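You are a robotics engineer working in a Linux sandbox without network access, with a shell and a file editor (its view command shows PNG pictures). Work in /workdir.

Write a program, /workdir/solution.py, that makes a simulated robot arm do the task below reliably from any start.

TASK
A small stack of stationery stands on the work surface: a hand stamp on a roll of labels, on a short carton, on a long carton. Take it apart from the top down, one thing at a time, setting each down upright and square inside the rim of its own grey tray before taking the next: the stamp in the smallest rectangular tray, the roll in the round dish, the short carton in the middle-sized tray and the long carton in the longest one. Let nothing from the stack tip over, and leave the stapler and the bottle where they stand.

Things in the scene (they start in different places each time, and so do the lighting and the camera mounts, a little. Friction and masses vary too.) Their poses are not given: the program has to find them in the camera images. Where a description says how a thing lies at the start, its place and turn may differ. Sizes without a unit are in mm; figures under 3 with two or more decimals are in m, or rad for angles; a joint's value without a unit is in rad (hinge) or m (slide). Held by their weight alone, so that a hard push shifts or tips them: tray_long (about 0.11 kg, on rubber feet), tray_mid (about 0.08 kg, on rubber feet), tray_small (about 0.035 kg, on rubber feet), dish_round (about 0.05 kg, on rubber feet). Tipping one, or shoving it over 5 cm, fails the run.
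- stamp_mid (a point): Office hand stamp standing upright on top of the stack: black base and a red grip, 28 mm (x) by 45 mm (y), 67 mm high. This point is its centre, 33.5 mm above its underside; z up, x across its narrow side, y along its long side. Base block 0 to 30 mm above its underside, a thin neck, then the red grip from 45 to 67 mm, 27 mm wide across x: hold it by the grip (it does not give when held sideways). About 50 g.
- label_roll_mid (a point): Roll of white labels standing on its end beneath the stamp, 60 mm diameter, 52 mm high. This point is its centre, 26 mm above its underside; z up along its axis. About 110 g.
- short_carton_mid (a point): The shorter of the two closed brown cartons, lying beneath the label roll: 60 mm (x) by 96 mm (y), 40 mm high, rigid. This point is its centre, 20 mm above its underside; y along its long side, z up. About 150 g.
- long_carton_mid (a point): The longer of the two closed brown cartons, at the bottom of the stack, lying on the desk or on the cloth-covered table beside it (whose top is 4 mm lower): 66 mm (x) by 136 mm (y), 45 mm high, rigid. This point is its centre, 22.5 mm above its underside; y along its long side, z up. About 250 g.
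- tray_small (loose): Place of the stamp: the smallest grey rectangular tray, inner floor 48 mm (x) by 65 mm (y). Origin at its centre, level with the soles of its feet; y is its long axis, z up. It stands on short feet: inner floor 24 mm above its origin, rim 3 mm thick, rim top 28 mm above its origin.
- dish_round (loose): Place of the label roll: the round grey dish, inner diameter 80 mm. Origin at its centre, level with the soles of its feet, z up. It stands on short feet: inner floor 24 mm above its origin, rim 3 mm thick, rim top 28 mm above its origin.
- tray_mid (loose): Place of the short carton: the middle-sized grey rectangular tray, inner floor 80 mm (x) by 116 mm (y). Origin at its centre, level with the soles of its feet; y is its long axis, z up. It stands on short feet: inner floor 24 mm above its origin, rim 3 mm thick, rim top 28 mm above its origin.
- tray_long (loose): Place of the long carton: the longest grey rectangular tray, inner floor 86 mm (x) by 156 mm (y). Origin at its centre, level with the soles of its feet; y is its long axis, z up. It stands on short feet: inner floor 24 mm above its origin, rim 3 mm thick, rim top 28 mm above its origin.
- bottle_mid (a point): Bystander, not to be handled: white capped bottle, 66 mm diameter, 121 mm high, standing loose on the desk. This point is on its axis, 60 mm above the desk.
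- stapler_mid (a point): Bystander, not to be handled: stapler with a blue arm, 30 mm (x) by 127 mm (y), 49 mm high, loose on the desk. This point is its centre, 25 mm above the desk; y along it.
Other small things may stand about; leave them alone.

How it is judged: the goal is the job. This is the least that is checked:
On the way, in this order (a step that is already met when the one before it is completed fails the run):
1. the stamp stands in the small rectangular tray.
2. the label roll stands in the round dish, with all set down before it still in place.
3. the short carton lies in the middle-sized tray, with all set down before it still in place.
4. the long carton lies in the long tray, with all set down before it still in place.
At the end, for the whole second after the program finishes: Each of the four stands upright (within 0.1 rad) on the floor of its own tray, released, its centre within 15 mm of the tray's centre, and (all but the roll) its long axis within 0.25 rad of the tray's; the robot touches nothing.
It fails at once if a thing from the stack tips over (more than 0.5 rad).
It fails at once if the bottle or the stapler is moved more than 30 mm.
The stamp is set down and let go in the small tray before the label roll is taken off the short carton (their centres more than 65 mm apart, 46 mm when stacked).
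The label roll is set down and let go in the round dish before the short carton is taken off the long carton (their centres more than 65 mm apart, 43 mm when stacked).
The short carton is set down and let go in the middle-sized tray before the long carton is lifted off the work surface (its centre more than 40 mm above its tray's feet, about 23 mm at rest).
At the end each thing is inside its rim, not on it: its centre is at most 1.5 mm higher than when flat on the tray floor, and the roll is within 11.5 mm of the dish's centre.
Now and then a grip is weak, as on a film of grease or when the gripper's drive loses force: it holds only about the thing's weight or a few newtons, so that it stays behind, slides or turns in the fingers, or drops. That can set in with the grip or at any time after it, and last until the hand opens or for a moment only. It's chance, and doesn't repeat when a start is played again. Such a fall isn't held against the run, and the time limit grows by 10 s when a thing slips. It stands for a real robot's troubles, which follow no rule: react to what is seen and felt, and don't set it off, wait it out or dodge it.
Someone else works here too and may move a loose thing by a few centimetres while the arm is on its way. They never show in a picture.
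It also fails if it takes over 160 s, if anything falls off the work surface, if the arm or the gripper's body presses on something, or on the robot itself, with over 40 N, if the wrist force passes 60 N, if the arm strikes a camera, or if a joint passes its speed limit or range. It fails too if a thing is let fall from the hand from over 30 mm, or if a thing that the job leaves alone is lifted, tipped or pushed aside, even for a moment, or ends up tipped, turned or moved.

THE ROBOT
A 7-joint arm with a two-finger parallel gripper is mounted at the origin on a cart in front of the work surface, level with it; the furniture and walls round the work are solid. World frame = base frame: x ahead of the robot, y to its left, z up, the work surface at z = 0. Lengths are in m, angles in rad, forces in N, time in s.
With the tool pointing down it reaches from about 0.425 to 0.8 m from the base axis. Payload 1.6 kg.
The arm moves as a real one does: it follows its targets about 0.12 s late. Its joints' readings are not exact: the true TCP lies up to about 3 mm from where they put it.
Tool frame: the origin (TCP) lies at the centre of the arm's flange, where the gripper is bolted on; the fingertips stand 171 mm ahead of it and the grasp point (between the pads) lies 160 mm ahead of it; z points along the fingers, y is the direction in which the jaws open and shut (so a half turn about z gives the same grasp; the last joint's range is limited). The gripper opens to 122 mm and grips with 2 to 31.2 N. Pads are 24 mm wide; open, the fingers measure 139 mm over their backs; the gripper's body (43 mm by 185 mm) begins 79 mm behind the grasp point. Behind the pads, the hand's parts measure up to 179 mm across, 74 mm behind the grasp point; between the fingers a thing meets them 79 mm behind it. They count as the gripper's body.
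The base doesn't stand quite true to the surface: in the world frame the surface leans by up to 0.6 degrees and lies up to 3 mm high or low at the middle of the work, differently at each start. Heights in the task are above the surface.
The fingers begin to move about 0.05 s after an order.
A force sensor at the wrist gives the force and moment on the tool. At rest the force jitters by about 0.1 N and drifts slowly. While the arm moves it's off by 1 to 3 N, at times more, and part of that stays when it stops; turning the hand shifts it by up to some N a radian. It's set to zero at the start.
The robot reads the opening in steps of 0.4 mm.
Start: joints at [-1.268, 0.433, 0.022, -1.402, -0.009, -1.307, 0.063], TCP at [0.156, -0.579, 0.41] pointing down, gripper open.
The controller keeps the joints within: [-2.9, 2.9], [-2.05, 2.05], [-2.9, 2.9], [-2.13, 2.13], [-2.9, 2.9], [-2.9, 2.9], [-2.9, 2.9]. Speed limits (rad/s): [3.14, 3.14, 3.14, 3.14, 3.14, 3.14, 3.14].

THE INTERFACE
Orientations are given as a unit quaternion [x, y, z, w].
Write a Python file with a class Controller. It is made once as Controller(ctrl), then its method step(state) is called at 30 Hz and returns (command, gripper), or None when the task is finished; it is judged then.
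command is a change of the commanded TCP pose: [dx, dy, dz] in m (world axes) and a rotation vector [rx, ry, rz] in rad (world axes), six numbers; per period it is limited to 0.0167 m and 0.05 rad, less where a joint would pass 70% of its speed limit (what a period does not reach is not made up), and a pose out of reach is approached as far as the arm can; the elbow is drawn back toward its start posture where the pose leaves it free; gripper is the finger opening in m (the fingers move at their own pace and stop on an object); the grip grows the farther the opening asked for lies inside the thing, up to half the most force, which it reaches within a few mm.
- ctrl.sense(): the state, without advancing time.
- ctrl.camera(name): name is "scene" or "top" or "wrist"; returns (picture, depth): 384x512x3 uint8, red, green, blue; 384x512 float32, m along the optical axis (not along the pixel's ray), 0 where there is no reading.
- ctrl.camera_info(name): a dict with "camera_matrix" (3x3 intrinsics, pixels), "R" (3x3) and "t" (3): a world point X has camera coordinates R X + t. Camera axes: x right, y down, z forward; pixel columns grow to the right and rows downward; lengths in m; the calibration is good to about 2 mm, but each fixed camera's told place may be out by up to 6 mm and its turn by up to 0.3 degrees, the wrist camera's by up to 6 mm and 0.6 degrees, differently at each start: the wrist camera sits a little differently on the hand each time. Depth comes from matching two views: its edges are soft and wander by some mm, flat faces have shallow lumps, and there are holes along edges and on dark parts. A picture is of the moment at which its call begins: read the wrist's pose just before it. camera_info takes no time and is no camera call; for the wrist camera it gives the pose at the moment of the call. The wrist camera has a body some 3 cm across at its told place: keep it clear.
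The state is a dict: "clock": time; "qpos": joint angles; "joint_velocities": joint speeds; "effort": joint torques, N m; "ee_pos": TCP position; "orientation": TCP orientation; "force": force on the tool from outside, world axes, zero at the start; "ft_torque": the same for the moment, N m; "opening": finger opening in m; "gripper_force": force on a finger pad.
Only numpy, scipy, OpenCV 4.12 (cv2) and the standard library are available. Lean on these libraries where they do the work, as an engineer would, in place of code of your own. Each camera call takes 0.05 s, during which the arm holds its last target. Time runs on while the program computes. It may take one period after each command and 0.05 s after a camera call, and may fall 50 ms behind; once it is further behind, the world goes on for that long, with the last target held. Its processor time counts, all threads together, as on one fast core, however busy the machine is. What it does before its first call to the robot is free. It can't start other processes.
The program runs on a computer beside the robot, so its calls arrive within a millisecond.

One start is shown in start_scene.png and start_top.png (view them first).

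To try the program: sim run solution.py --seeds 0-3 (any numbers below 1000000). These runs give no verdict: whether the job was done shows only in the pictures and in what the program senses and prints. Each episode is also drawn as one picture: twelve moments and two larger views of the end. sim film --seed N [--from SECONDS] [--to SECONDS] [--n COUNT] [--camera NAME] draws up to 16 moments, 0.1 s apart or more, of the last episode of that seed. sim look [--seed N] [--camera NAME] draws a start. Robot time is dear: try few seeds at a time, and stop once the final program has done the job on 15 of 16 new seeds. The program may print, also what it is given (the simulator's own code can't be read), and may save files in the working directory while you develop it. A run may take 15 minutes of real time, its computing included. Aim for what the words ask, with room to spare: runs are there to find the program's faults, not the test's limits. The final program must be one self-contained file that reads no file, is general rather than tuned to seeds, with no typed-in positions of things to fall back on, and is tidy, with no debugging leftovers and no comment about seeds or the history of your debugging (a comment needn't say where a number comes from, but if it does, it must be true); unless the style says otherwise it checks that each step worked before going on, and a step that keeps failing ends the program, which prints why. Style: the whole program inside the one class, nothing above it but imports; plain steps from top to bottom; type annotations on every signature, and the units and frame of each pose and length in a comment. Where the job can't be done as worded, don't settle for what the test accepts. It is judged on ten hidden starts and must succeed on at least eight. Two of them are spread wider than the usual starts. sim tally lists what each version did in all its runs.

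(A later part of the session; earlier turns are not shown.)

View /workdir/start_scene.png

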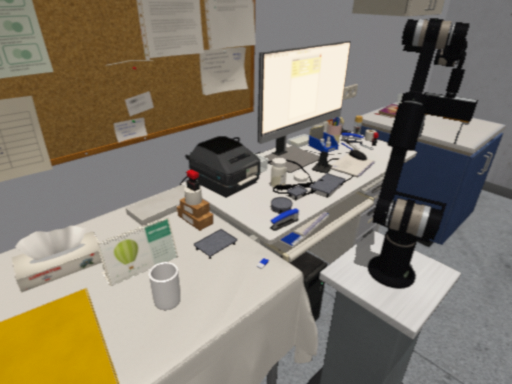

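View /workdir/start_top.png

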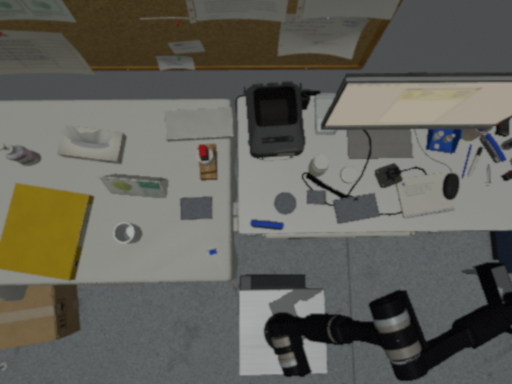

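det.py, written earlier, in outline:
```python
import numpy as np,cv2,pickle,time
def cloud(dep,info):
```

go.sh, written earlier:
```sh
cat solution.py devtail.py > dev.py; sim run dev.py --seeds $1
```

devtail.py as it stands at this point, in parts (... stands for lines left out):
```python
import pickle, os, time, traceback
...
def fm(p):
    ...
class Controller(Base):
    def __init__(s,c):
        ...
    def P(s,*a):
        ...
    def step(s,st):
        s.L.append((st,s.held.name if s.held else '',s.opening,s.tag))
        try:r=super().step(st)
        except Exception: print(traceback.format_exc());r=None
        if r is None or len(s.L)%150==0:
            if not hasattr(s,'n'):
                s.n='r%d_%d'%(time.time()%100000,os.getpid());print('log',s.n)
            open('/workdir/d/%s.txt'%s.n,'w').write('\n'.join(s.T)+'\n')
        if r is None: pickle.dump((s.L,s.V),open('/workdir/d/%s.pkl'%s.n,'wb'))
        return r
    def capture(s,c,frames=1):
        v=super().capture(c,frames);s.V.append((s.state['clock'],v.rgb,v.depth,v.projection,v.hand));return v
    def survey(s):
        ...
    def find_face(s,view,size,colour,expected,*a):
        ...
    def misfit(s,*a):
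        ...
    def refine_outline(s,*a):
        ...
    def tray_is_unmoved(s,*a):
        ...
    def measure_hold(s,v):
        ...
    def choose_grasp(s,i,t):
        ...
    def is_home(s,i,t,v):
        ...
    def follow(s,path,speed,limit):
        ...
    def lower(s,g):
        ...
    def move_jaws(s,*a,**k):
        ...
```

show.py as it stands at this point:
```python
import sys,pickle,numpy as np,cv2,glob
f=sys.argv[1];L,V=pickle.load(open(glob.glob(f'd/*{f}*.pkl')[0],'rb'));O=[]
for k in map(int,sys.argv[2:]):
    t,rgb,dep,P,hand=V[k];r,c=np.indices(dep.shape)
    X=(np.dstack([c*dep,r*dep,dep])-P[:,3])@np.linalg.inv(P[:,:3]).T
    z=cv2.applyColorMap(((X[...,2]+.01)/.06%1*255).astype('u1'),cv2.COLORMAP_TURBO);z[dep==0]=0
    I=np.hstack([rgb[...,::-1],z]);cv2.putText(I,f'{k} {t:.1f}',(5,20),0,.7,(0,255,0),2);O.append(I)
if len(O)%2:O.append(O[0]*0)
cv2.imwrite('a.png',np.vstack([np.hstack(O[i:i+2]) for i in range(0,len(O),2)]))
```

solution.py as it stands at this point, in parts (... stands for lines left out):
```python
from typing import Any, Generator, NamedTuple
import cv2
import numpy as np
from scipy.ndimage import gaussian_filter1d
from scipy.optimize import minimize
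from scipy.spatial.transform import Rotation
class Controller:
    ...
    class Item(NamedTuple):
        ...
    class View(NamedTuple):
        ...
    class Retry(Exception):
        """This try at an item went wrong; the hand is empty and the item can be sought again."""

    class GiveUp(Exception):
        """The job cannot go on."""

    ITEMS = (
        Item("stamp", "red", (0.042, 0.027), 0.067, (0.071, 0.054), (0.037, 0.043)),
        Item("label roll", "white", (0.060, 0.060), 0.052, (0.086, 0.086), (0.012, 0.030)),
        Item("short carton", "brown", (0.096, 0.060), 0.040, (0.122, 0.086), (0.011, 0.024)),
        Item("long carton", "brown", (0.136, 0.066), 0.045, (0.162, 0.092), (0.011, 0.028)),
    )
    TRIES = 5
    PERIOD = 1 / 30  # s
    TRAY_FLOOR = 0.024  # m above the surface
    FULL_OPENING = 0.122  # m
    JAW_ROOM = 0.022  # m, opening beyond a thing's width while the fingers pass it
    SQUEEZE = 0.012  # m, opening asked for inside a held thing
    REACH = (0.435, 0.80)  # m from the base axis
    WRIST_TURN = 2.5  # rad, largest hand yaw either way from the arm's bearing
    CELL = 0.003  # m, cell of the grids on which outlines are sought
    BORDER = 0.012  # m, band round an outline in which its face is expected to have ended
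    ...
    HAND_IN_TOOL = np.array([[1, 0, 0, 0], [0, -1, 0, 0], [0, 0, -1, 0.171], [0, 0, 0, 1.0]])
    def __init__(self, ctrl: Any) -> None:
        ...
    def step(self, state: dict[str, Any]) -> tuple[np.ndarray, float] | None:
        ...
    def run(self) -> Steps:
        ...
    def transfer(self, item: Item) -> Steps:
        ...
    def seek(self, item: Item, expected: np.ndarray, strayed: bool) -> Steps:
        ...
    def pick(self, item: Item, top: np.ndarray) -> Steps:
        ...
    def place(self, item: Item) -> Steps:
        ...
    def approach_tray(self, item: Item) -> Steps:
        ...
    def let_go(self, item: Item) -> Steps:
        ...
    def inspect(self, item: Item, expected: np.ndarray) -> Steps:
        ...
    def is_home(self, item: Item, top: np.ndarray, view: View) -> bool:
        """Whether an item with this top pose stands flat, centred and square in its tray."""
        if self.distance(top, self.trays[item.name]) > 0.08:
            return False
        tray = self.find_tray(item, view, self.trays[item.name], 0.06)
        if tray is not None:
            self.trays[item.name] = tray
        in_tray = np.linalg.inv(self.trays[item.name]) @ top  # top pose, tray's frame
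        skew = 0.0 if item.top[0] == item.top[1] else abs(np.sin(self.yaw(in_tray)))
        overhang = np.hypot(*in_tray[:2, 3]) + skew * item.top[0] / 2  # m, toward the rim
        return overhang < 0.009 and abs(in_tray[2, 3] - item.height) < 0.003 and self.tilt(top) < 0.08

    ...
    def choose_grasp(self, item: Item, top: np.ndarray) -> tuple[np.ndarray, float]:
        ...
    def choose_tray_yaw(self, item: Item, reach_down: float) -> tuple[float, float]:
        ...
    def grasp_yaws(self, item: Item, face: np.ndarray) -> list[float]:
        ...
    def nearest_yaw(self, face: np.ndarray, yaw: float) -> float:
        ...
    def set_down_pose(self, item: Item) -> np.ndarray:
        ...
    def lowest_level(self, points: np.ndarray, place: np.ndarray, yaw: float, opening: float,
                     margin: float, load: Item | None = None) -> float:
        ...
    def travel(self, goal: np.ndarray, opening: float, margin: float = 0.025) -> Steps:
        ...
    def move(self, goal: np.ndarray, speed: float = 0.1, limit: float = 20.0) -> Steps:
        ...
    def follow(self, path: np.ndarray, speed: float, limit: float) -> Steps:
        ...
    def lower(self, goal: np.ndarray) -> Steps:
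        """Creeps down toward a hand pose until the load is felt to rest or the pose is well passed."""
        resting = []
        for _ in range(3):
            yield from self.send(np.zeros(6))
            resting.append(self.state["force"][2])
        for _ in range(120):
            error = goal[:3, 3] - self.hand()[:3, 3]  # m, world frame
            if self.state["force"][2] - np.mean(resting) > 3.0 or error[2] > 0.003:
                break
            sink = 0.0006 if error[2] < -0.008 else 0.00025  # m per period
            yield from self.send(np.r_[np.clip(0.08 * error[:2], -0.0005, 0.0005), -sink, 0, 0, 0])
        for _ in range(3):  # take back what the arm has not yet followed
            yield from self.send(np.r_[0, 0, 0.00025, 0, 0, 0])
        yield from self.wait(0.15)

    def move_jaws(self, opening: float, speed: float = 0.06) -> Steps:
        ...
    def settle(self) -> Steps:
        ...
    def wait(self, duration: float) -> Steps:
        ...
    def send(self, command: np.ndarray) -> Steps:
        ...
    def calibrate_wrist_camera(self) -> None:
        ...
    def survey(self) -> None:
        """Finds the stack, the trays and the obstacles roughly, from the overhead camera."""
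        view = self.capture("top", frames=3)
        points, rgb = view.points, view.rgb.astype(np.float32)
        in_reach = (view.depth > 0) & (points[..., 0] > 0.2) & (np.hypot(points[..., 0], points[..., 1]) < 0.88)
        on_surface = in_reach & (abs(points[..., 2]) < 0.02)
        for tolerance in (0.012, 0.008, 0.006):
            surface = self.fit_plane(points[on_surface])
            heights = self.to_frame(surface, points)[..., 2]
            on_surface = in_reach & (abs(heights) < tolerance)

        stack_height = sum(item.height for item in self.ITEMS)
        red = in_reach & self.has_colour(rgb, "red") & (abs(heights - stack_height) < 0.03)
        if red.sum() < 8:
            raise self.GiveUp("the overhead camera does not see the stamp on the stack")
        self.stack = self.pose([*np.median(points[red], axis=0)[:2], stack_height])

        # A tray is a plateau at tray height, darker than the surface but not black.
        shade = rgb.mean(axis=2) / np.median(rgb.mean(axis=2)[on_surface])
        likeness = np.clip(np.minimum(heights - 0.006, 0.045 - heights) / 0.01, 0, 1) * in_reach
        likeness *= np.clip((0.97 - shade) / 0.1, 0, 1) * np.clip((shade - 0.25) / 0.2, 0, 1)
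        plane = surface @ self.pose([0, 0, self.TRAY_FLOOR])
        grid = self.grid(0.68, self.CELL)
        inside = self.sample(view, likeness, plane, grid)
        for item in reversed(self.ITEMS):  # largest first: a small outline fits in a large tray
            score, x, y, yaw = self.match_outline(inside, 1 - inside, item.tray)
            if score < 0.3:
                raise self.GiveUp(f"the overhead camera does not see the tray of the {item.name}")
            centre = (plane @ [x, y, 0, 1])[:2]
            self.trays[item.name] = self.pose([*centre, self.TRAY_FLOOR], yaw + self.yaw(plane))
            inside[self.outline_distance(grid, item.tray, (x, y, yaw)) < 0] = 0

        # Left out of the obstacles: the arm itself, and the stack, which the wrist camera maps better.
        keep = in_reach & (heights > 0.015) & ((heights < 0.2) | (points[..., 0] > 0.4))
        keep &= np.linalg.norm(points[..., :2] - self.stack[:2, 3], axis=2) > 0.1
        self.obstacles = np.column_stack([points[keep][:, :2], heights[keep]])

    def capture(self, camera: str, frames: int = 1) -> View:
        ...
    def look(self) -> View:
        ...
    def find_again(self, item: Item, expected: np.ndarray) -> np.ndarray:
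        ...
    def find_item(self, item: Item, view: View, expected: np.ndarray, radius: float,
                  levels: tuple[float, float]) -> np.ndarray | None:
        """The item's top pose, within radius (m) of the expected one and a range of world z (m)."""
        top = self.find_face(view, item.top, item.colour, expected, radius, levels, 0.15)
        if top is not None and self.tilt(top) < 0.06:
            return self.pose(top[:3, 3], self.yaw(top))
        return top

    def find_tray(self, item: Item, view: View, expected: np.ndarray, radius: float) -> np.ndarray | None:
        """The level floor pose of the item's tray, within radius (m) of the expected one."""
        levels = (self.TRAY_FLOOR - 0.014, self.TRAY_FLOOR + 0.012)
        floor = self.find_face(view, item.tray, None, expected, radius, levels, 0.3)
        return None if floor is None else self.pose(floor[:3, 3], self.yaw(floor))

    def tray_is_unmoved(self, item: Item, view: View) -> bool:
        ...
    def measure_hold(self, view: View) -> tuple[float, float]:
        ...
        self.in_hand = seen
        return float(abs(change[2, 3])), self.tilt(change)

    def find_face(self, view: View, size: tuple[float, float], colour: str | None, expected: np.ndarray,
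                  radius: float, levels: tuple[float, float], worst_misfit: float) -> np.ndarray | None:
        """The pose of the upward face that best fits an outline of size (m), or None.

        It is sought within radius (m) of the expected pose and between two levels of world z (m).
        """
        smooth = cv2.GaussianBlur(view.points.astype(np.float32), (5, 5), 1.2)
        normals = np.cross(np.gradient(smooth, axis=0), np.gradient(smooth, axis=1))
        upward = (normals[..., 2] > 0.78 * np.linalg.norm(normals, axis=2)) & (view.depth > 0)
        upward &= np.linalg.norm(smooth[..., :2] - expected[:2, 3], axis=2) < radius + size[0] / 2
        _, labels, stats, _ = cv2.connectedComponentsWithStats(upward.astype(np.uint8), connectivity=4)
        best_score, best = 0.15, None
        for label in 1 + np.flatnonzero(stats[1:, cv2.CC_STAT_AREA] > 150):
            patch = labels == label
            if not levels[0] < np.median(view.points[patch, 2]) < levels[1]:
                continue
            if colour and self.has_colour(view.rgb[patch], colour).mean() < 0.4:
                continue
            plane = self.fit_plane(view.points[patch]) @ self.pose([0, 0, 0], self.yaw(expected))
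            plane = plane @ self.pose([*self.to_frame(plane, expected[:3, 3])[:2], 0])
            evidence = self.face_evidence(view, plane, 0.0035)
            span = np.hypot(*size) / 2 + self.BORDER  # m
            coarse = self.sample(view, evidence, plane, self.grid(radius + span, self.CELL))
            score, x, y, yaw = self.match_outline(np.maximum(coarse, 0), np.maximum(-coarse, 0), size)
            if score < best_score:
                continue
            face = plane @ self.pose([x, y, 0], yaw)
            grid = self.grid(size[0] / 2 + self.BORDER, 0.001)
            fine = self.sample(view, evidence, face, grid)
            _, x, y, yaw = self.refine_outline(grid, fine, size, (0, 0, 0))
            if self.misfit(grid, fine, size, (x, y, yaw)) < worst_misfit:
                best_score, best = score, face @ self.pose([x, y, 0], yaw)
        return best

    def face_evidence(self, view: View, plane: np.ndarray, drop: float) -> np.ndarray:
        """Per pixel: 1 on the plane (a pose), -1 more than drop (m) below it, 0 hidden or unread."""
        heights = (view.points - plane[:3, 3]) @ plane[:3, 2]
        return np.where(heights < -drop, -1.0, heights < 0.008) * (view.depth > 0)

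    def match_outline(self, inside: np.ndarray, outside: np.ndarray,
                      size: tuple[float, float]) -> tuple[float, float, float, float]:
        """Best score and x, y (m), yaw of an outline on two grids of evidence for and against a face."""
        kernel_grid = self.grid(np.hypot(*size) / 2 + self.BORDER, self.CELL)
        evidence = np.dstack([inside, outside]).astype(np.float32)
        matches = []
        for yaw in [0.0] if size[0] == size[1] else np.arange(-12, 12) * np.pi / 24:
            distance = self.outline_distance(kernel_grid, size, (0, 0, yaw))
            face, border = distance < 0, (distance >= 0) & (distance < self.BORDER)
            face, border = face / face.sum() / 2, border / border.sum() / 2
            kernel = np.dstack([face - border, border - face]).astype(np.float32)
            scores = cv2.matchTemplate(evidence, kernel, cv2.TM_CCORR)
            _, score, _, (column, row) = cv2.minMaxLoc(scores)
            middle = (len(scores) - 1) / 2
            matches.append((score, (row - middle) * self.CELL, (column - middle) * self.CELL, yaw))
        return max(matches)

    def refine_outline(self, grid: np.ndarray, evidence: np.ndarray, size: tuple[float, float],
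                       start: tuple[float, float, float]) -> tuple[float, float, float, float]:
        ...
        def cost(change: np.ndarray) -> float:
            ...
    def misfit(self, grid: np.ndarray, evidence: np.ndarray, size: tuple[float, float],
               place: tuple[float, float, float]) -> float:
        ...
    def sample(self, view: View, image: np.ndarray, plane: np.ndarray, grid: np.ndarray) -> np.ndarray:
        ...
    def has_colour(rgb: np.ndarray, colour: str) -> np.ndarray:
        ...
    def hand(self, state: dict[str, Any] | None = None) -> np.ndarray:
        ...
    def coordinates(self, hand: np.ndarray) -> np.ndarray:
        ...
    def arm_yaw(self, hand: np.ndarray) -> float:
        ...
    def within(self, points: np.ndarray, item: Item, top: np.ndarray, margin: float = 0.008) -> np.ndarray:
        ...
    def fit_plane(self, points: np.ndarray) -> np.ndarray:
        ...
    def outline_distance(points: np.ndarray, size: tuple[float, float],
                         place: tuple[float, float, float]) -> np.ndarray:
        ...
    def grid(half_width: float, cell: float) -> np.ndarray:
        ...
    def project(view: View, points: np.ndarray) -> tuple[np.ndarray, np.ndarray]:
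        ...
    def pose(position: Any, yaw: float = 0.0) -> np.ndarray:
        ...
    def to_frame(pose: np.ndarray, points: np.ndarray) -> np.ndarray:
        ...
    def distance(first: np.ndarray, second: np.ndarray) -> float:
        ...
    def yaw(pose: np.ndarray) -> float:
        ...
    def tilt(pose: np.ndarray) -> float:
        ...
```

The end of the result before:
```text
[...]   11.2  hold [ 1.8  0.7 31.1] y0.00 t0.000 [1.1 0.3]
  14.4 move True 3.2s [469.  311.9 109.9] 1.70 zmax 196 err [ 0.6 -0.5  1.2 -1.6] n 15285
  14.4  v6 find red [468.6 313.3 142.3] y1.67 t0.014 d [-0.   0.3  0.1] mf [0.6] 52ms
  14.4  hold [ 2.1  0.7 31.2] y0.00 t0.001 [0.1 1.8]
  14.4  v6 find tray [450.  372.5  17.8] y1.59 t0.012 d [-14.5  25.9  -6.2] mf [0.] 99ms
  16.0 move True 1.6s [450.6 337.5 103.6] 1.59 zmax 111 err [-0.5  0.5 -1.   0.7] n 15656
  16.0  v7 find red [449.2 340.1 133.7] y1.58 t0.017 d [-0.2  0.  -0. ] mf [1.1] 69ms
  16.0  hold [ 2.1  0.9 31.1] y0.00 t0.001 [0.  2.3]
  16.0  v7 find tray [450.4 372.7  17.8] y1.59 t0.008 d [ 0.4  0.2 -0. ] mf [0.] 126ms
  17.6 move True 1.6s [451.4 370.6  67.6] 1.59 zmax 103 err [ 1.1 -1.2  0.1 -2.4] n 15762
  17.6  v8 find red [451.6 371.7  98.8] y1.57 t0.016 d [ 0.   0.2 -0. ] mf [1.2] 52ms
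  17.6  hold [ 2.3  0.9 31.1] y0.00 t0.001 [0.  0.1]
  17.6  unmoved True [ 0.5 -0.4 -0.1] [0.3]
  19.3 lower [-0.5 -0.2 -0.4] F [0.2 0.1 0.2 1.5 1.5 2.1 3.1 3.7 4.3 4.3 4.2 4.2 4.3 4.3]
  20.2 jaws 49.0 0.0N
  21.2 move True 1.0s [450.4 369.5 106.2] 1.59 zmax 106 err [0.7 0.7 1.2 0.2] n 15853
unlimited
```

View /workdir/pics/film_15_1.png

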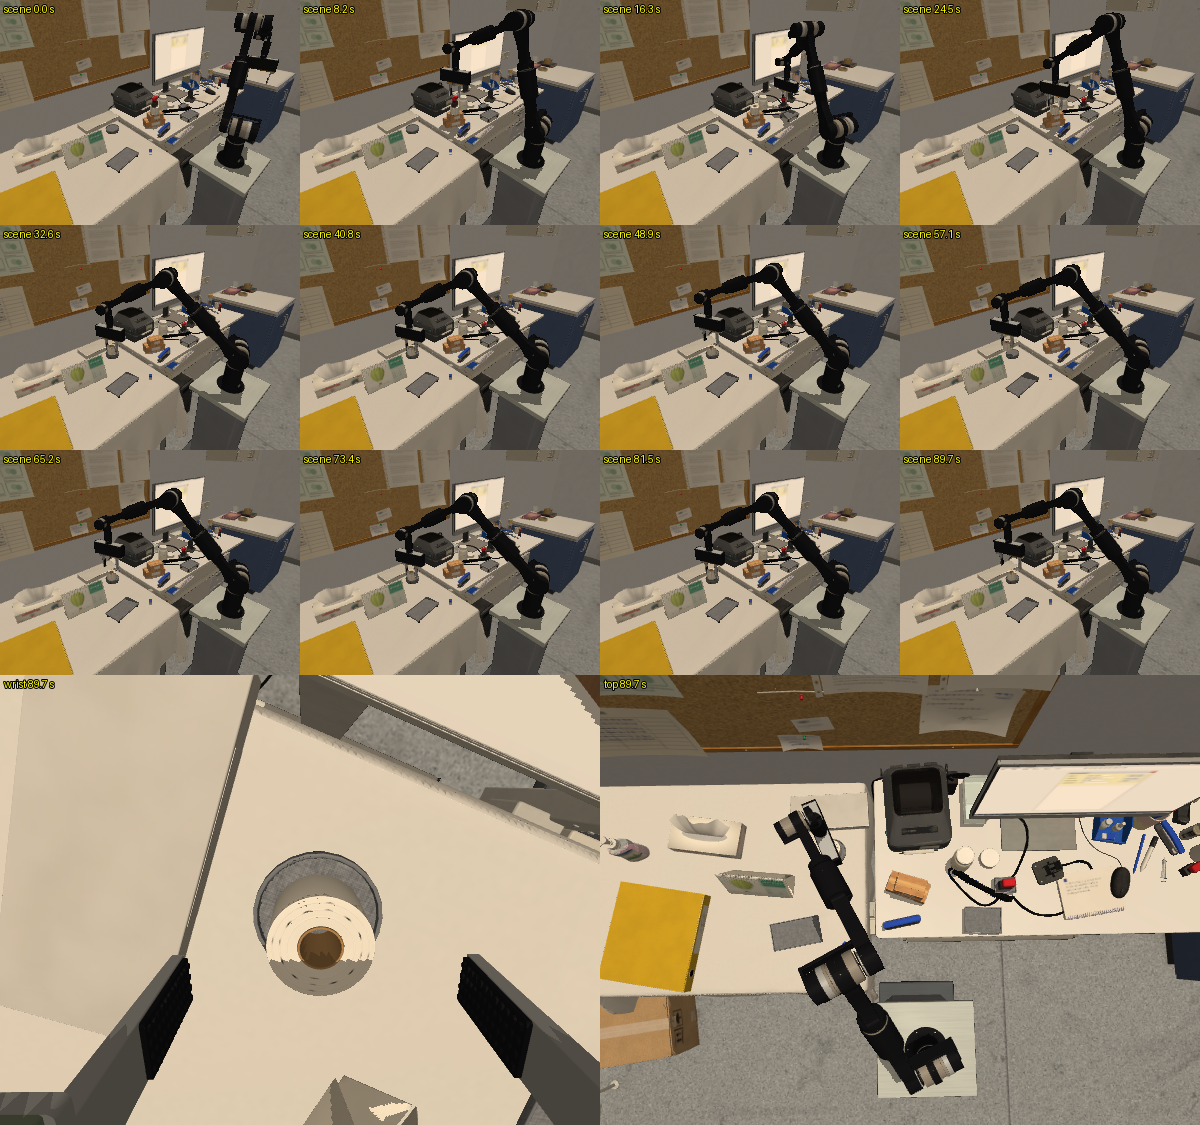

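```bash
cd /workdir; sed -n 52,70p d/*1293.txt; cat > v6.py <<'E'
import pickle,numpy as np,cv2,io
from det import cloud
np.set_printoptions(precision=1,suppress=True,linewidth=200)
pics,log,out,stamp=pickle.load(open('d/e69.pkl','rb'))
tag,(im,dep),info,st=pics[1];X=cloud(dep,info)
m=(dep>0)&(X[...,2]>.015)&(np.hypot(X[...,0]-.449,X[...,1]+.085)<.055);c=X[m].mean(0)
r=np.hypot(X[...,0]-c[0],X[...,1]-c[1])
print('dish',np.array([np.median(X[(dep>0)&(abs(r-k/1e3)<.001)][:,2])*1e3 for k in range(2,60,2)]))
tag,(im,dep),info,st=pics[0];X=cloud(dep,info);print('mid',X[200,215:325:2,2]*1e3)
cv2.imwrite('a.png',cv2.resize(pics[1][1][0][120:260,200:340,::-1],None,fx=6,fy=6,interpolation=cv2.INTER_CUBIC))
E
python3 v6.py; sim film --seed 1 --from 31 --to 36 --n 8 --camera wrist
```

```text
  34.6 jaws 82.1 0.0N
  35.7 move True 1.1s [650.4 298.7  91.9] -1.18 zmax 92 err [-0.7  1.3  0.1  2.6] n 16947
  36.2 jaws 122.0 0.0N
  36.2  v17 find white [651.  298.9  66.9] y-1.18 t0.014 d [-0.4  1.2 -4.3] mf [0.] 41ms
  36.2  v17 find tray [651.2 297.5  19.1] y-1.18 t0.011 d [-0.2 -0.2 -0.1] mf [67.9  0.8] 57ms
  36.2 HOME label roll False [-1.4  0.4 47.8] y-0.00 t0.000
  37.2 move True 1.0s [651.4 297.7 131.2] -1.18 zmax 131 err [-0.2 -0.   0.1 -0.1] n 17309
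  37.2  v18 find white [651.3 299.2  66.7] y-1.18 t0.015 d [-0.1  1.5 -4.5] mf [0.1] 44ms
  37.2  v19 find tray [651.4 297.5  19.2] y-1.18 t0.013 d [ 0.2 -0.1  0.1] mf [67.4  1.1] 56ms
  37.2 HOME label roll False [-1.6  0.6 47.5] y0.00 t0.000
  37.2  grasp [651.3 299.2  66.7] y-1.18 t0.000 level 18
  38.3 move True 1.1s [651.3 299.2  91.7] -1.18 zmax 131 err [0.5 0.2 0.4 0.1] n 17501
  38.3  v20 find white [651.3 299.1  66.9] y-1.18 t0.014 d [-0.1 -0.1  0.2] mf [0.] 40ms
  39.9 move True 1.6s [651.3 299.1  32.9] -1.18 zmax 92 err [-0.1 -0.1 -0.3 -0.1] n 17541
  39.9  v21 find white [651.1 299.1  67.2] y-1.18 t0.011 d [-0.2 -0.   0.3] mf [0.] 47ms
  40.6 jaws 59.8 15.6N
  41.7 move True 1.1s [651.  298.9  47.6] -1.18 zmax 48 err [-1.2 -0.8 -0.3 -0.8] n 17087
  41.7  v22 find white [650.4 298.4  81.8] y-1.18 t0.015 d [0.4 0.2 0.5] mf [0.3] 52ms
  41.7  hold [-0.1  0.5 34.5] y0.00 t0.001 [0.5 1.4]
dish [ 22.9  22.8  22.6  22.9  22.8  22.9  22.8 254.5 255.8  23.3  23.2  23.2  22.9  22.9  22.8  22.9  22.9  22.5  22.2  22.1  22.1  21.7  20.2  -1.2  -1.4  -1.5  -1.6  -1.3 182.4]
mid [-2.4 -0.4 15.5 24.3 22.8 21.8 23.  22.  21.6 21.4 21.8 22.4 22.2 21.8 21.7 22.7 22.  22.1 21.3 21.4 21.9 20.2 22.9 22.2 23.8 22.1 22.2 21.  22.3 22.9 22.4 22.2 21.6 22.7 21.5 22.3 23.  22.4 23.2
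 23.1 23.6 21.7 21.6 22.  22.1 22.6 25.3 24.7  9.3 -1.5 -1.8 -1.5 -0.3 -1.8  1.3]
picture: /workdir/pics/part_0_1.png
```

```bash
cd /workdir; cat >> v6.py <<'E'
tag,(im,dep),info,st=pics[1];X=cloud(dep,info);print('dish',X[188,216:320,2]*1e3)
f=open('d/r21956_1293.pkl','rb')
E
python3 v6.py | tail -5
```

View /workdir/a.png

View /workdir/pics/part_0_1.png

```text
 23.1 23.6 21.7 21.6 22.  22.1 22.6 25.3 24.7  9.3 -1.5 -1.8 -1.5 -0.3 -1.8  1.3]
dish [ -2.9  -3.   -0.7  -1.8   0.1   9.7  21.7  24.9  25.   22.1  20.8  22.1  21.9  21.   22.2  22.3  21.5  21.7  22.4  21.1  22.1  23.3  21.9  22.3  21.8  21.9  21.6  22.5  22.5  22.1  21.9  22.7  22.2
  21.5  21.6  22.5  22.9  22.1  21.9  22.9  22.4  22.6  22.2  21.4  23.2  22.7  22.5  22.5  21.5  22.4  22.4  21.5  22.9  22.3  23.3  23.4  23.7  21.4  22.   22.5  22.3  22.7  22.6  22.   22.2  23.1
  22.   22.4 314.9  24.1  23.1  22.2  22.8  22.9  22.1  23.   21.9  23.2  22.7  22.1  22.4  23.2  23.9  22.8  22.9  24.   22.2  24.1  22.6  23.7  22.8  23.5  22.5  22.1  22.   23.8  25.7  25.1 314.9
   6.1  -1.   -0.5  -1.4  -2.2]
```

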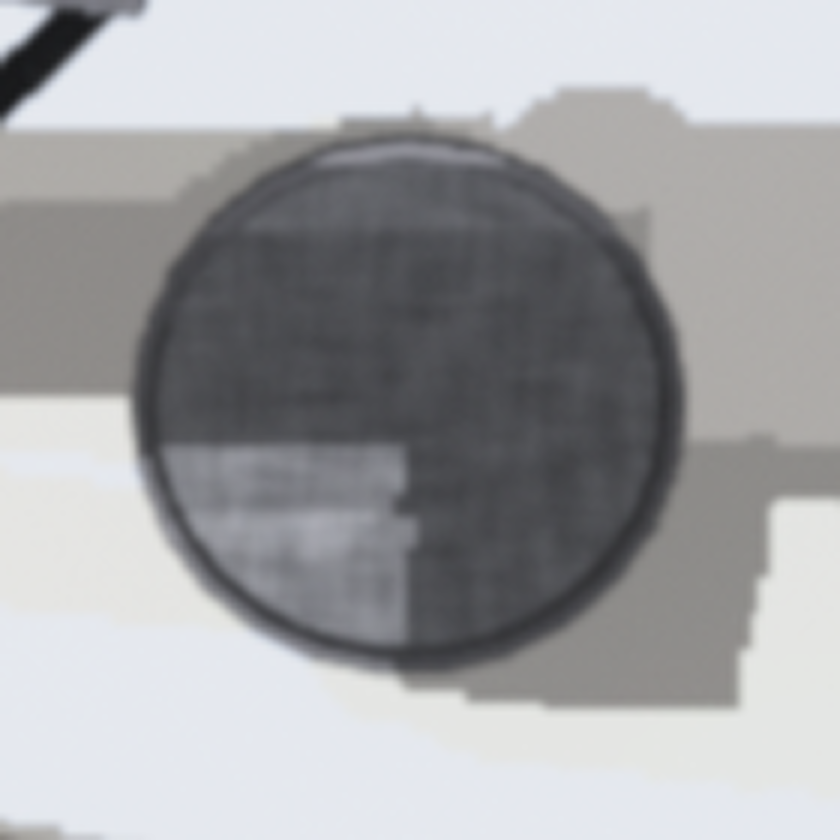

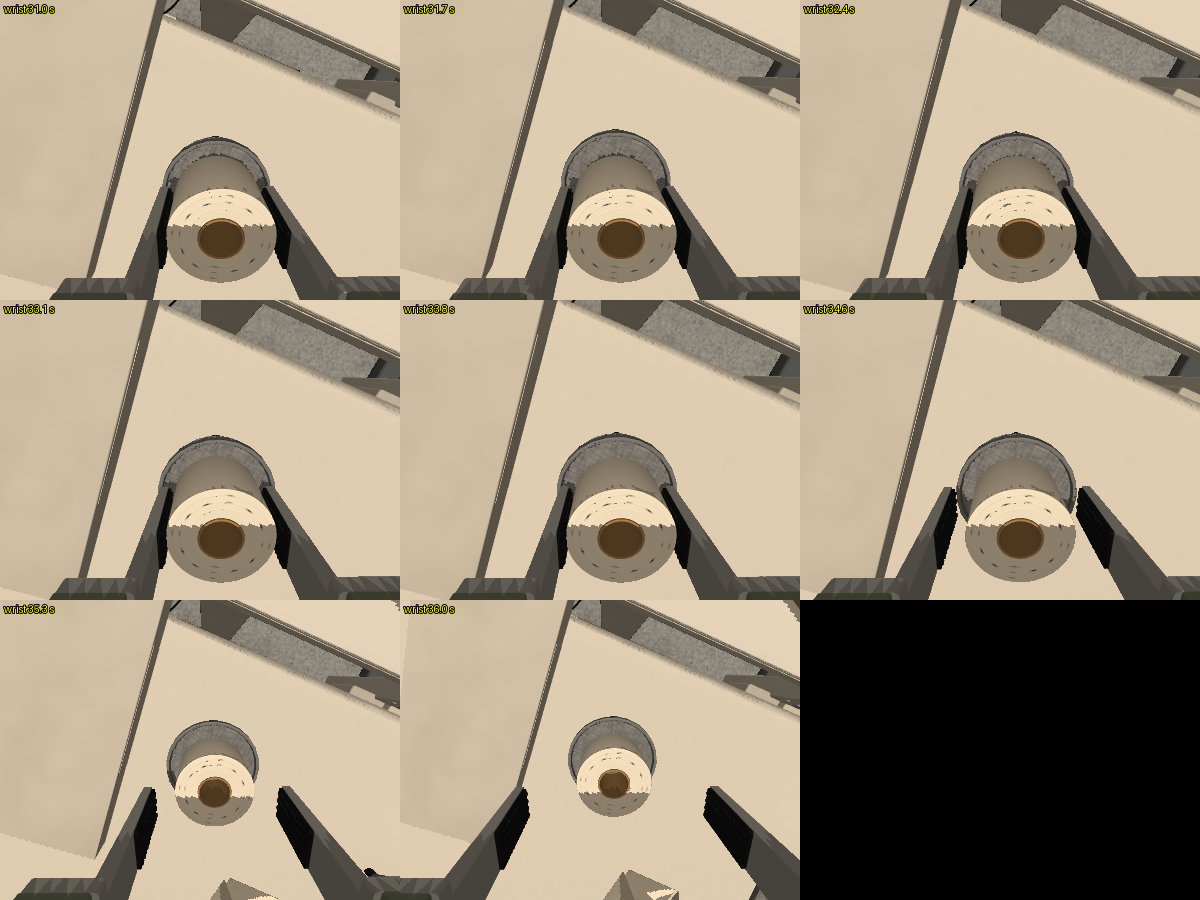

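```bash
cd /workdir; python3 - <<'E'
s=open('solution.py').read()
def R(a,b):
    global s
    assert s.count(a)==1,(a,s.count(a)); s=s.replace(a,b)
R("(0.012, 0.030)","(0.017, 0.032)")
R("error[2] > 0.003:","error[2] > 0.007:")
R("""        return overhang < 0.009 and abs(in_tray[2, 3] - item.height) < 0.003 and self.tilt(top) < 0.08
""","""        raised = in_tray[2, 3] - item.height  # m; the roll rests some 4 mm below the floor as seen
        return overhang < 0.009 and -0.008 < raised < 0.0025 and self.tilt(top) < 0.08
""")
R("self.match_outline(inside, 1 - inside, item.tray)","self.match_outline(inside, 1 - inside, item.tray, np.pi / 2)")
R("item.colour, expected, radius, levels, 0.15)","item.colour, expected, radius, levels)")
R("None, expected, radius, levels, 0.3)","None, expected, radius, levels)")
R("levels: tuple[float, float], worst_misfit: float)","levels: tuple[float, float])")
R("""        It is sought within radius (m) of the expected pose and between two levels of world z (m).
        \"\"\"
""","""        It is sought within radius (m) of the expected pose and between two levels of world z (m).
        An item has a colour and any yaw; a tray has none, about its known yaw, and may adjoin clutter.
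        \"\"\"
        swing, worst_misfit = (np.pi / 2, 0.15) if colour else (0.55, 0.3)
""")
R("np.maximum(-coarse, 0), size)","np.maximum(-coarse, 0), size, swing)")
R('''        """Per pixel: 1 on the plane (a pose), -1 more than drop (m) below it, 0 hidden or unread."""
        heights = (view.points - plane[:3, 3]) @ plane[:3, 2]
        return np.where(heights < -drop, -1.0, heights < 0.008) * (view.depth > 0)
''','''        """Per pixel: 1 on the plane (a pose), -1 more than drop (m) below it, 0 if it cannot tell."""
        heights = (view.points - plane[:3, 3]) @ plane[:3, 2]
        lit = cv2.cvtColor(view.rgb, cv2.COLOR_RGB2HSV)[..., 2] > 28  # black cables lie at tray height
        return np.where(heights < -drop, -1.0, (heights < 0.008) & lit) * (view.depth > 0)
''')
R('''outside: np.ndarray,
                      size: tuple[float, float]) -> tuple[float, float, float, float]:
        """Best score and x, y (m), yaw of an outline on two grids of evidence for and against a face."""''','''outside: np.ndarray, size: tuple[float, float],
                      swing: float) -> tuple[float, float, float, float]:
        """Best score, x, y (m) and yaw (within swing) of an outline on grids of evidence for and against."""''')
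R("np.arange(-12, 12) * np.pi / 24","np.arange(-swing, swing, np.pi / 24)")
R("(0.55, 0.3)","(np.pi / 6, 0.3)")
open('solution.py','w').write(s)
s=open('devtail.py').read()
R("v.rgb,v.depth,v.proj","v.rgb,(v.depth*2e4).astype('u2'),v.proj")
R("pickle.dump((s.L,s.V),open('/workdir/d/%s.pkl'%s.n,'wb'))","\n            pickle.dump((s.L,s.V[:60]),open('/workdir/d/%s.pkl'%s.n,'wb'))")
open('devtail.py','w').write(s)
s=open('show.py').read()
R("r,c=np.indices","dep=dep/2e4;r,c=np.indices");open('show.py','w').write(s)
import pickle,numpy as np
for f in('e69','e314'):
  pics=pickle.load(open(f'd/{f}.pkl','rb'))[0];print(np.histogram(pics[0][1][0][60:260,200:400].max(2),np.arange(0,100,5))[0])
E
rm d/r*; sh go.sh 0-3
```

```text
[   0    0    0    3  114  504  789  895  436  190  222  322  593 1866
 2085  644  718  979  714]
[1253 1103  215  122  125   70   72   97  153  197  238  342  523  806
 1173 1283  505  218  307]
seed 0: ran (71.48 s, 1.51 s of it while the program computed)
  peaks (forces smoothed over 0.04 s; joint_speed as a share of its limit): {'wrist_N': 6.09, 'joint_speed': 0.4}
  printed:
    log r22235_1462
      home 20.0 stamp True [-1.7 -0.  -1.1] -0.001
      home 36.3 label roll True [-1.5  0.2 -4.4] 0.000
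      home 52.3 short carton True [ 0.2  0.6 -0.3] -0.005
      home 70.0 long carton True [ 0.9 -0.  -0.3] 0.005
    Done: all four things were seen standing in their trays.
seed 1: ran (76.87 s, 1.55 s of it while the program computed)
  peaks (forces smoothed over 0.04 s; joint_speed as a share of its limit): {'wrist_N': 6.54, 'joint_speed': 0.39}
  printed:
    log r22237_1461
      home 19.1 stamp True [-0.7  0.2 -0.6] 0.036
      home 35.2 label roll True [-1.1  0.7 -4.1] -0.000
    46.6 s, short carton: it slipped in the fingers.
      home 47.5 short carton False [-230.1  113.3   21.1] -0.286
      home 59.6 short carton True [ 0.9 -0.6 -0.1] 0.020
      home 75.3 long carton True [1.7 0.3 0.6] -0.001
    Done: all four things were seen standing in their trays.
seed 2: ran (72.35 s, 1.52 s of it while the program computed)
  peaks (forces smoothed over 0.04 s; joint_speed as a share of its limit): {'wrist_N': 7.75, 'joint_speed': 0.36}; upsets: ['tray_small was moved 19 mm at 13.4 s']
  printed:
    log r22235_1463
      home 21.9 stamp True [-0.6 -2.6 -0.9] -0.015
      home 37.6 label roll True [-0.2 -0.2 -3.9] 0.000
      home 54.4 short carton True [ 1.2 -1.   0.2] 0.003
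      home 70.8 long carton True [ 1.4 -0.6 -2. ] -0.004
    Done: all four things were seen standing in their trays.
seed 3: ran (81.22 s, 1.58 s of it while the program computed)
  peaks (forces smoothed over 0.04 s; joint_speed as a share of its limit): {'wrist_N': 5.58, 'joint_speed': 0.39}; upsets: ['tray_small was moved 25 mm at 12.2 s']
  printed:
    log r22237_1467
      home 21.8 stamp True [-0.8  0.2 -0.7] -0.018
      home 38.2 label roll True [-1.   0.5 -4.3] 0.000
      home 53.8 short carton True [-0.5  1.5 -0.3] -0.006
    65.6 s, long carton: it slipped in the fingers.
      home 66.7 long carton False [-198.8   49.2  -26.6] 0.992
      home 79.7 long carton True [ 0.9 -1.1 -0.2] 0.009
    Done: all four things were seen standing in their trays.
seed 0 drawn, picture: /workdir/pics/film_19_0.png
seed 1 drawn, picture: /workdir/pics/film_19_1.png
seed 2 drawn, picture: /workdir/pics/film_19_2.png
seed 3 drawn, picture: /workdir/pics/film_19_3.png
4 run
```

```bash
cd /workdir; awk '$1>40 && $1<60' d/*1461.txt; awk '$1>58' d/*1467.txt; cat > gf.py <<'E'
import sys,pickle,glob,numpy as np
L,V=pickle.load(open(glob.glob(f'd/*{sys.argv[1]}*.pkl')[0],'rb'));np.set_printoptions(precision=1,suppress=True,linewidth=200)
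for st,h,o,tag in L[::int(sys.argv[4]) if len(sys.argv)>4 else 2]:
    if float(sys.argv[2])<st['clock']<float(sys.argv[3]):print('%.2f'%st['clock'],h,tag,st['ee_pos']*1e3,st['force'],'%.1f %.1f'%(st['opening']*1e3,st['gripper_force']))
E
python3 gf.py 1461 42.5 45 3;python3 gf.py 1467 61.3 64 3
```

View /workdir/pics/film_19_1.png

```text
  40.7 move True 1.5s [521.7  40.1  56.3] -1.86 zmax 110 err [-0.  -0.5 -0.3  0. ] n 17524
  40.7  v18 find brown [521.9  40.7  85.5] y-1.87 t0.011 d [0.2 0.6 0.3] mf [0.] 79ms
  41.4 jaws 59.8 9.7N
  42.2 move True 0.8s [521.1  39.6  69.9] -1.86 zmax 70 err [-1.1 -0.3  0.7  0.6] n 17323
  42.2  v19 find brown [520.8  40.3  85.5] y-1.87 t0.009 d [  0.6   0.9 -14.1] mf [0.1] 67ms
  42.2  hold [-1.1  0.4 14.9] y0.00 t0.002 [14.1  1.8]
  44.7 lower [ 2.1  0.5 -7. ] F [ 1.6  1.6  1.6  1.7  1.4  1.6  1.6  1.5  1.6  1.1  0.3  0.3 -0.6 -0.6]
  45.6 jaws 82.1 0.0N
  46.6 move True 1.0s [524.2  38.1 102.1] -1.86 zmax 102 err [-0.8 -0.1  0.2 -0.4] n 17361
  47.5 move True 0.9s [522.5  40.3 145.1] -1.86 zmax 145 err [ 0.1 -0.5  0.1 -0.9] n 17361
  47.5  v20 find brown [524.3  37.5  85.1] y-1.86 t0.012 d [ 1.9 -2.8 -0. ] mf [0.] 78ms
  47.5 HOME short carton False [-230.1  113.3   61.1] y-0.29 t0.000
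  47.5  grasp [524.3  37.5  85.1] y-1.86 t0.000 level 11
  48.5 move True 1.0s [524.3  37.5 110.1] -1.86 zmax 145 err [0.4 0.7 0.5 1.3] n 17662
  48.5  v22 find brown [524.2  37.5  85.2] y-1.86 t0.011 d [-0.1  0.   0.2] mf [0.] 86ms
  50.0 move True 1.5s [524.2  37.5  56.2] -1.86 zmax 111 err [-0.1 -0.2 -0.3 -0.3] n 17723
  50.0  v23 find brown [524.3  37.8  85.5] y-1.86 t0.011 d [0.  0.3 0.3] mf [0.] 64ms
  50.8 jaws 59.8 15.6N
  51.8 move True 1.1s [523.8  37.5  70.9] -1.86 zmax 71 err [-0.4  0.  -0.3  0.2] n 17452
  51.8  v24 find brown [524.1  38.  100.2] y-1.86 t0.012 d [0.7 0.4 0.6] mf [0.4] 72ms
  51.8  hold [-0.6  0.5 29.6] y0.00 t0.000 [0.6 0.5]
  54.2 move True 2.4s [ 411.  -157.6   84.4] -1.57 zmax 84 err [ 1.  -0.3  0.9  0.4] n 17464
  54.2  v25 find brown [ 412.3 -157.2  114.9] y-1.57 t0.007 d [-0.2  0.   0. ] mf [0.4] 68ms
  54.2  hold [-0.7  0.3 29.7] y0.00 t0.000 [0.  0.5]
  54.2  v25 find tray [ 410.7 -196.3   25.7] y-1.59 t0.012 d [-0.2 -3.7  1.7] mf [1.1 0.3 0.2] 152ms
  55.6 move True 1.4s [ 410.4 -196.9   50. ] -1.59 zmax 85 err [-0.8  0.2 -0.6 -2.1] n 17673
  55.6  v26 find brown [ 409.8 -196.2   79. ] y-1.59 t0.011 d [-0.2 -0.1  0. ] mf [0.4] 68ms
  55.6  hold [-0.5  0.1 29.7] y0.00 t0.000 [0.  0.1]
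  55.6  unmoved True [ -0.1   0.7 -16. ] [1.]
  57.1 lower [-0.9 -0.   0.5] F [-0.3  0.1 -0.1 -0.2  1.1  2.2  3.7  5.2  5.9  6.   6.   6.2  6.   6.1]
  58.0 jaws 82.1 0.0N
  59.0 move True 1.0s [ 410.7 -197.4   89.4] -1.59 zmax 89 err [-1.6  0.8  0.4  1.1] n 17740
  59.6 jaws 122.0 0.0N
  59.6  v27 find brown [ 410.5 -196.8   65.9] y-1.58 t0.013 d [-0.3 -0.6  0.2] mf [0.] 72ms
  59.6  v27 find tray [ 411.1 -195.9   26. ] y-1.60 t0.015 d [0.3 0.3 0.3] mf [2.5 0.1] 142ms
  59.6 HOME short carton True [ 0.9 -0.6 39.9] y0.02 t0.000
  59.4 move True 1.6s [529.4  97.6   8.4] 0.12 zmax 67 err [ 0.7  0.2  2.4 -0. ] n 17923
  59.4  v26 find brown [529.   97.4  42.5] y0.13 t0.005 d [-0.4 -0.2  0.1] mf [0.] 80ms
  60.1 jaws 65.9 7.4N
  60.9 move True 0.8s [529.7  97.5  24.2] 0.13 zmax 24 err [-1.2 -0.2  1.4 -0.1] n 17230
  60.9  v27 find brown [528.9  97.7  42.5] y0.13 t0.005 d [  0.4   0.4 -17.2] mf [0.4] 83ms
  60.9  hold [ 0.4  0.3 16.8] y0.00 t0.002 [17.2  1.5]
  63.7 lower [ 0.1  0.5 -8.4] F [0.9 1.  1.1 1.2 1.5 1.4 1.4 0.8 0.8 0.9 1.  0.5 0.9 1.1]
  64.6 jaws 87.8 0.0N
  65.6 move True 1.0s [527.3  97.5  59.1] 0.12 zmax 59 err [ 0.6 -0.3  0.8  1.1] n 17238
  66.7 move True 1.1s [529.2  97.5 102.4] 0.12 zmax 102 err [-0.2  0.6  0.1  1.2] n 17238
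  66.7  v28 find brown [528.7  98.4  42.4] y0.13 t0.005 d [-0.5  0.9  0. ] mf [0.] 91ms
  66.7 HOME long carton False [-198.8   49.2   18.4] y1.70 t0.000
  66.7  grasp [528.7  98.4  42.4] y0.13 t0.000 level 11
  67.7 move True 1.0s [528.7  98.4  67.4] 0.13 zmax 103 err [ 0.4 -0.5  0.6 -1.3] n 17908
  67.7  v30 find brown [529.1  98.4  42.5] y0.13 t0.005 d [0.4 0.1 0. ] mf [0.] 90ms
  69.3 move True 1.6s [529.1  98.4   8.5] 0.13 zmax 68 err [ 0.1  0.1 -0.3  0.4] n 17947
  69.3  v31 find brown [528.7  98.2  42.5] y0.13 t0.005 d [-0.5 -0.3  0.1] mf [0.] 80ms
  70.0 jaws 65.9 15.6N
  71.1 move True 1.0s [529.2  98.3  23.1] 0.13 zmax 23 err [-0.1  0.2 -0.4 -0.2] n 17261
  71.1  v32 find brown [528.5  98.7  57.1] y0.12 t0.006 d [-0.5  0.3  0.4] mf [0.5] 88ms
  71.1  hold [-0.5  0.3 34.4] y0.00 t0.000 [0.4 0.1]
  74.2 move True 3.1s [ 479.5 -135.4   84.6] 1.57 zmax 85 err [-0.1 -1.4  3.  -2. ] n 17264
  74.2  v33 find brown [ 478.9 -137.   122. ] y1.57 t0.001 d [0.  0.3 0. ] mf [0.2] 80ms
  74.2  hold [-0.2  0.3 34.4] y0.00 t0.002 [0.  1.7]
  74.2  v33 find tray [475.2 -92.8  20.7] y1.62 t0.001 d [-4.3  7.6 -3.3] mf [0.3] 89ms
  75.5 move True 1.3s [475.5 -92.6  45.3] 1.62 zmax 88 err [ 0.5  1.2 -2.7  1.4] n 17309
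  75.5  v34 find brown [475.7 -91.8  77. ] y1.62 t0.007 d [-0.1 -0.2  0. ] mf [0.3] 76ms
  75.5  hold [-0.4  0.4 34.4] y0.00 t0.001 [0.  0.9]
  75.5  unmoved True [-0.5  0.1 -9.4] [2.7]
  77.3 lower [ 1.2 -0.1  0.3] F [0.4 0.5 0.8 1.5 2.1 3.1 4.  4.8 5.3 5.2 5.  4.9 5.1 5.5]
  78.1 jaws 87.8 0.0N
  79.2 move True 1.0s [474.7 -92.3  89. ] 1.62 zmax 89 err [0.4 0.  0.2 0.1] n 17330
  79.7 jaws 122.0 0.0N
  79.7  v35 find brown [475.7 -92.5  65.8] y1.62 t0.001 d [0.6 0.3 0.1] mf [0.] 98ms
  79.7  v35 find tray [474.7 -93.4  21.1] y1.61 t0.005 d [-0.5 -0.6  0.4] mf [ 0.6 61.3] 122ms
  79.7 HOME long carton True [ 0.9 -1.1 44.8] y0.01 t0.000
42.59 short carton lower [522.2  39.7 241.6] [-1.7  0.1  0.5] 59.8 8.8
42.69 short carton lower [522.9  39.9 241.6] [-1.7 -0.5  0.5] 59.8 8.8
42.79 short carton lower [523.2  40.  240.9] [-1.6 -0.3  1.1] 60.1 8.8
42.89 short carton lower [522.6  39.9 238.1] [-0.5  0.1  1. ] 59.8 8.8
42.99 short carton lower [521.9  39.5 234.7] [ 0.2 -0.8  0.5] 59.8 8.8
43.09 short carton lower [520.9  38.9 232.2] [ 0.6 -0.5  0.9] 59.8 8.8
43.19 short carton lower [519.4  37.9 230. ] [ 0.3 -0.1  0.9] 59.8 8.8
43.29 short carton lower [518.9  37.  228.8] [0.5 0.  0.9] 59.8 8.8
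43.39 short carton lower [518.9  36.3 227.7] [ 0.3 -0.7  1.2] 59.8 8.8
43.49 short carton lower [519.   36.1 226.8] [ 0.4 -1.   1.2] 59.8 8.8
43.59 short carton lower [519.1  37.7 225.8] [-0.2 -1.2  1.2] 59.8 8.8
43.69 short carton lower [519.1  39.8 224.8] [ 0.  -1.6  0.9] 59.8 8.8
43.79 short carton lower [519.3  41.2 223.8] [ 0.6 -1.   0.9] 59.8 8.8
43.89 short carton lower [519.6  41.9 223. ] [ 0.6 -1.3  1.1] 59.8 8.8
43.99 short carton lower [519.7  42.2 222. ] [ 0.4 -0.8  1.2] 59.8 8.8
44.09 short carton lower [520.   42.6 221.3] [-0.3 -1.   1.1] 59.8 8.8
44.19 short carton lower [520.4  43.  220.6] [-0.4 -0.5  1.1] 59.8 8.8
44.29 short carton lower [520.8  42.7 220.1] [-1.1  0.2  1. ] 59.8 8.8
44.39 short carton lower [521.   42.7 219.3] [-1.9 -0.1  0.8] 59.8 8.8
44.49 short carton lower [521.4  43.2 218.4] [-2.2 -0.1  0.9] 60.1 8.8
44.59 short carton lower [522.7  42.  218.5] [-1.3  0.1 -0.3] 59.8 8.8
44.69 short carton lower [523.5  40.1 218.9] [-1.2  0.1 -1.2] 59.8 8.8
44.79   [523.7  39.  218.9] [-0.5 -0.  -0.9] 59.8 15.6
44.89   [523.8  38.  219. ] [-0.7 -0.1 -0.8] 59.8 15.6
44.99   [524.   37.7 219.1] [-0.7 -0.6 -0.2] 61.9 0.0
61.34 long carton lower [530.   97.3 196.8] [-1.1 -1.3  0.5] 65.9 6.4
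61.44 long carton lower [530.7  97.3 196.7] [-0.8 -1.6  0.5] 65.9 6.4
61.54 long carton lower [531.   97.3 196.1] [-0.6 -2.   1.5] 65.9 6.4
61.64 long carton lower [529.8  97.3 193. ] [-0.9 -1.3  1. ] 65.9 6.4
61.74 long carton lower [528.1  97.2 189.7] [-0.4 -1.   0.5] 65.9 6.4
61.84 long carton lower [527.   97.1 186.7] [-0.  -1.   0.7] 65.9 6.4
61.94 long carton lower [526.6  97.1 184.5] [-0.3 -1.2  0.5] 65.9 6.4
62.04 long carton lower [526.6  97.1 183.3] [-0.5 -1.7  0.8] 65.9 6.4
62.14 long carton lower [526.7  97.1 182.2] [-0.6 -1.3  0.7] 65.9 6.4
62.24 long carton lower [526.9  97.1 181.2] [-0.4 -1.6  0.6] 65.9 6.4
62.34 long carton lower [527.2  97.1 180.2] [-0.5 -1.   0.5] 65.9 6.4
62.44 long carton lower [527.4  97.1 179.2] [-0.4 -0.8  0.7] 65.9 6.4
62.54 long carton lower [527.5  97.2 178.2] [-0.5 -1.3  0.5] 65.9 6.4
62.64 long carton lower [528.1  97.2 177.5] [-0.8 -1.3  0.7] 65.9 6.4
62.74 long carton lower [528.9  97.3 177. ] [-0.6 -1.  -0.1] 65.9 6.4
62.84 long carton lower [529.7  97.4 176.6] [-0.9 -1.5  0.7] 65.9 6.4
62.94 long carton lower [530.1  97.5 176.1] [-0.5 -1.   0.6] 65.9 6.4
63.04 long carton lower [530.4  97.5 175.6] [-1.1 -1.3  0.6] 65.9 6.4
63.14 long carton lower [530.7  97.6 175.2] [-1.2 -1.3  0.5] 65.9 6.4
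63.24 long carton lower [531.   97.6 174.9] [-0.8 -1.4  0.6] 65.9 6.4
63.34 long carton lower [531.1  97.7 174.5] [-0.3 -1.5  0.6] 65.9 6.4
63.44 long carton lower [530.2  97.5 173.5] [-0.2 -0.8  0.9] 65.9 6.4
63.54 long carton lower [529.2  97.4 172.4] [-0.3 -1.4  0.3] 65.9 6.4
63.64 long carton lower [528.7  97.4 172.1] [ 0. -1. -0.] 65.9 6.4
63.74   [528.1  97.6 171.8] [-0.  -1.2  0.3] 65.9 6.4
63.84   [528.   97.6 171.7] [ 0.3 -0.8  0.2] 65.9 15.6
63.94   [527.9  97.7 171.7] [ 0.5 -0.7  0.4] 65.9 8.6
```

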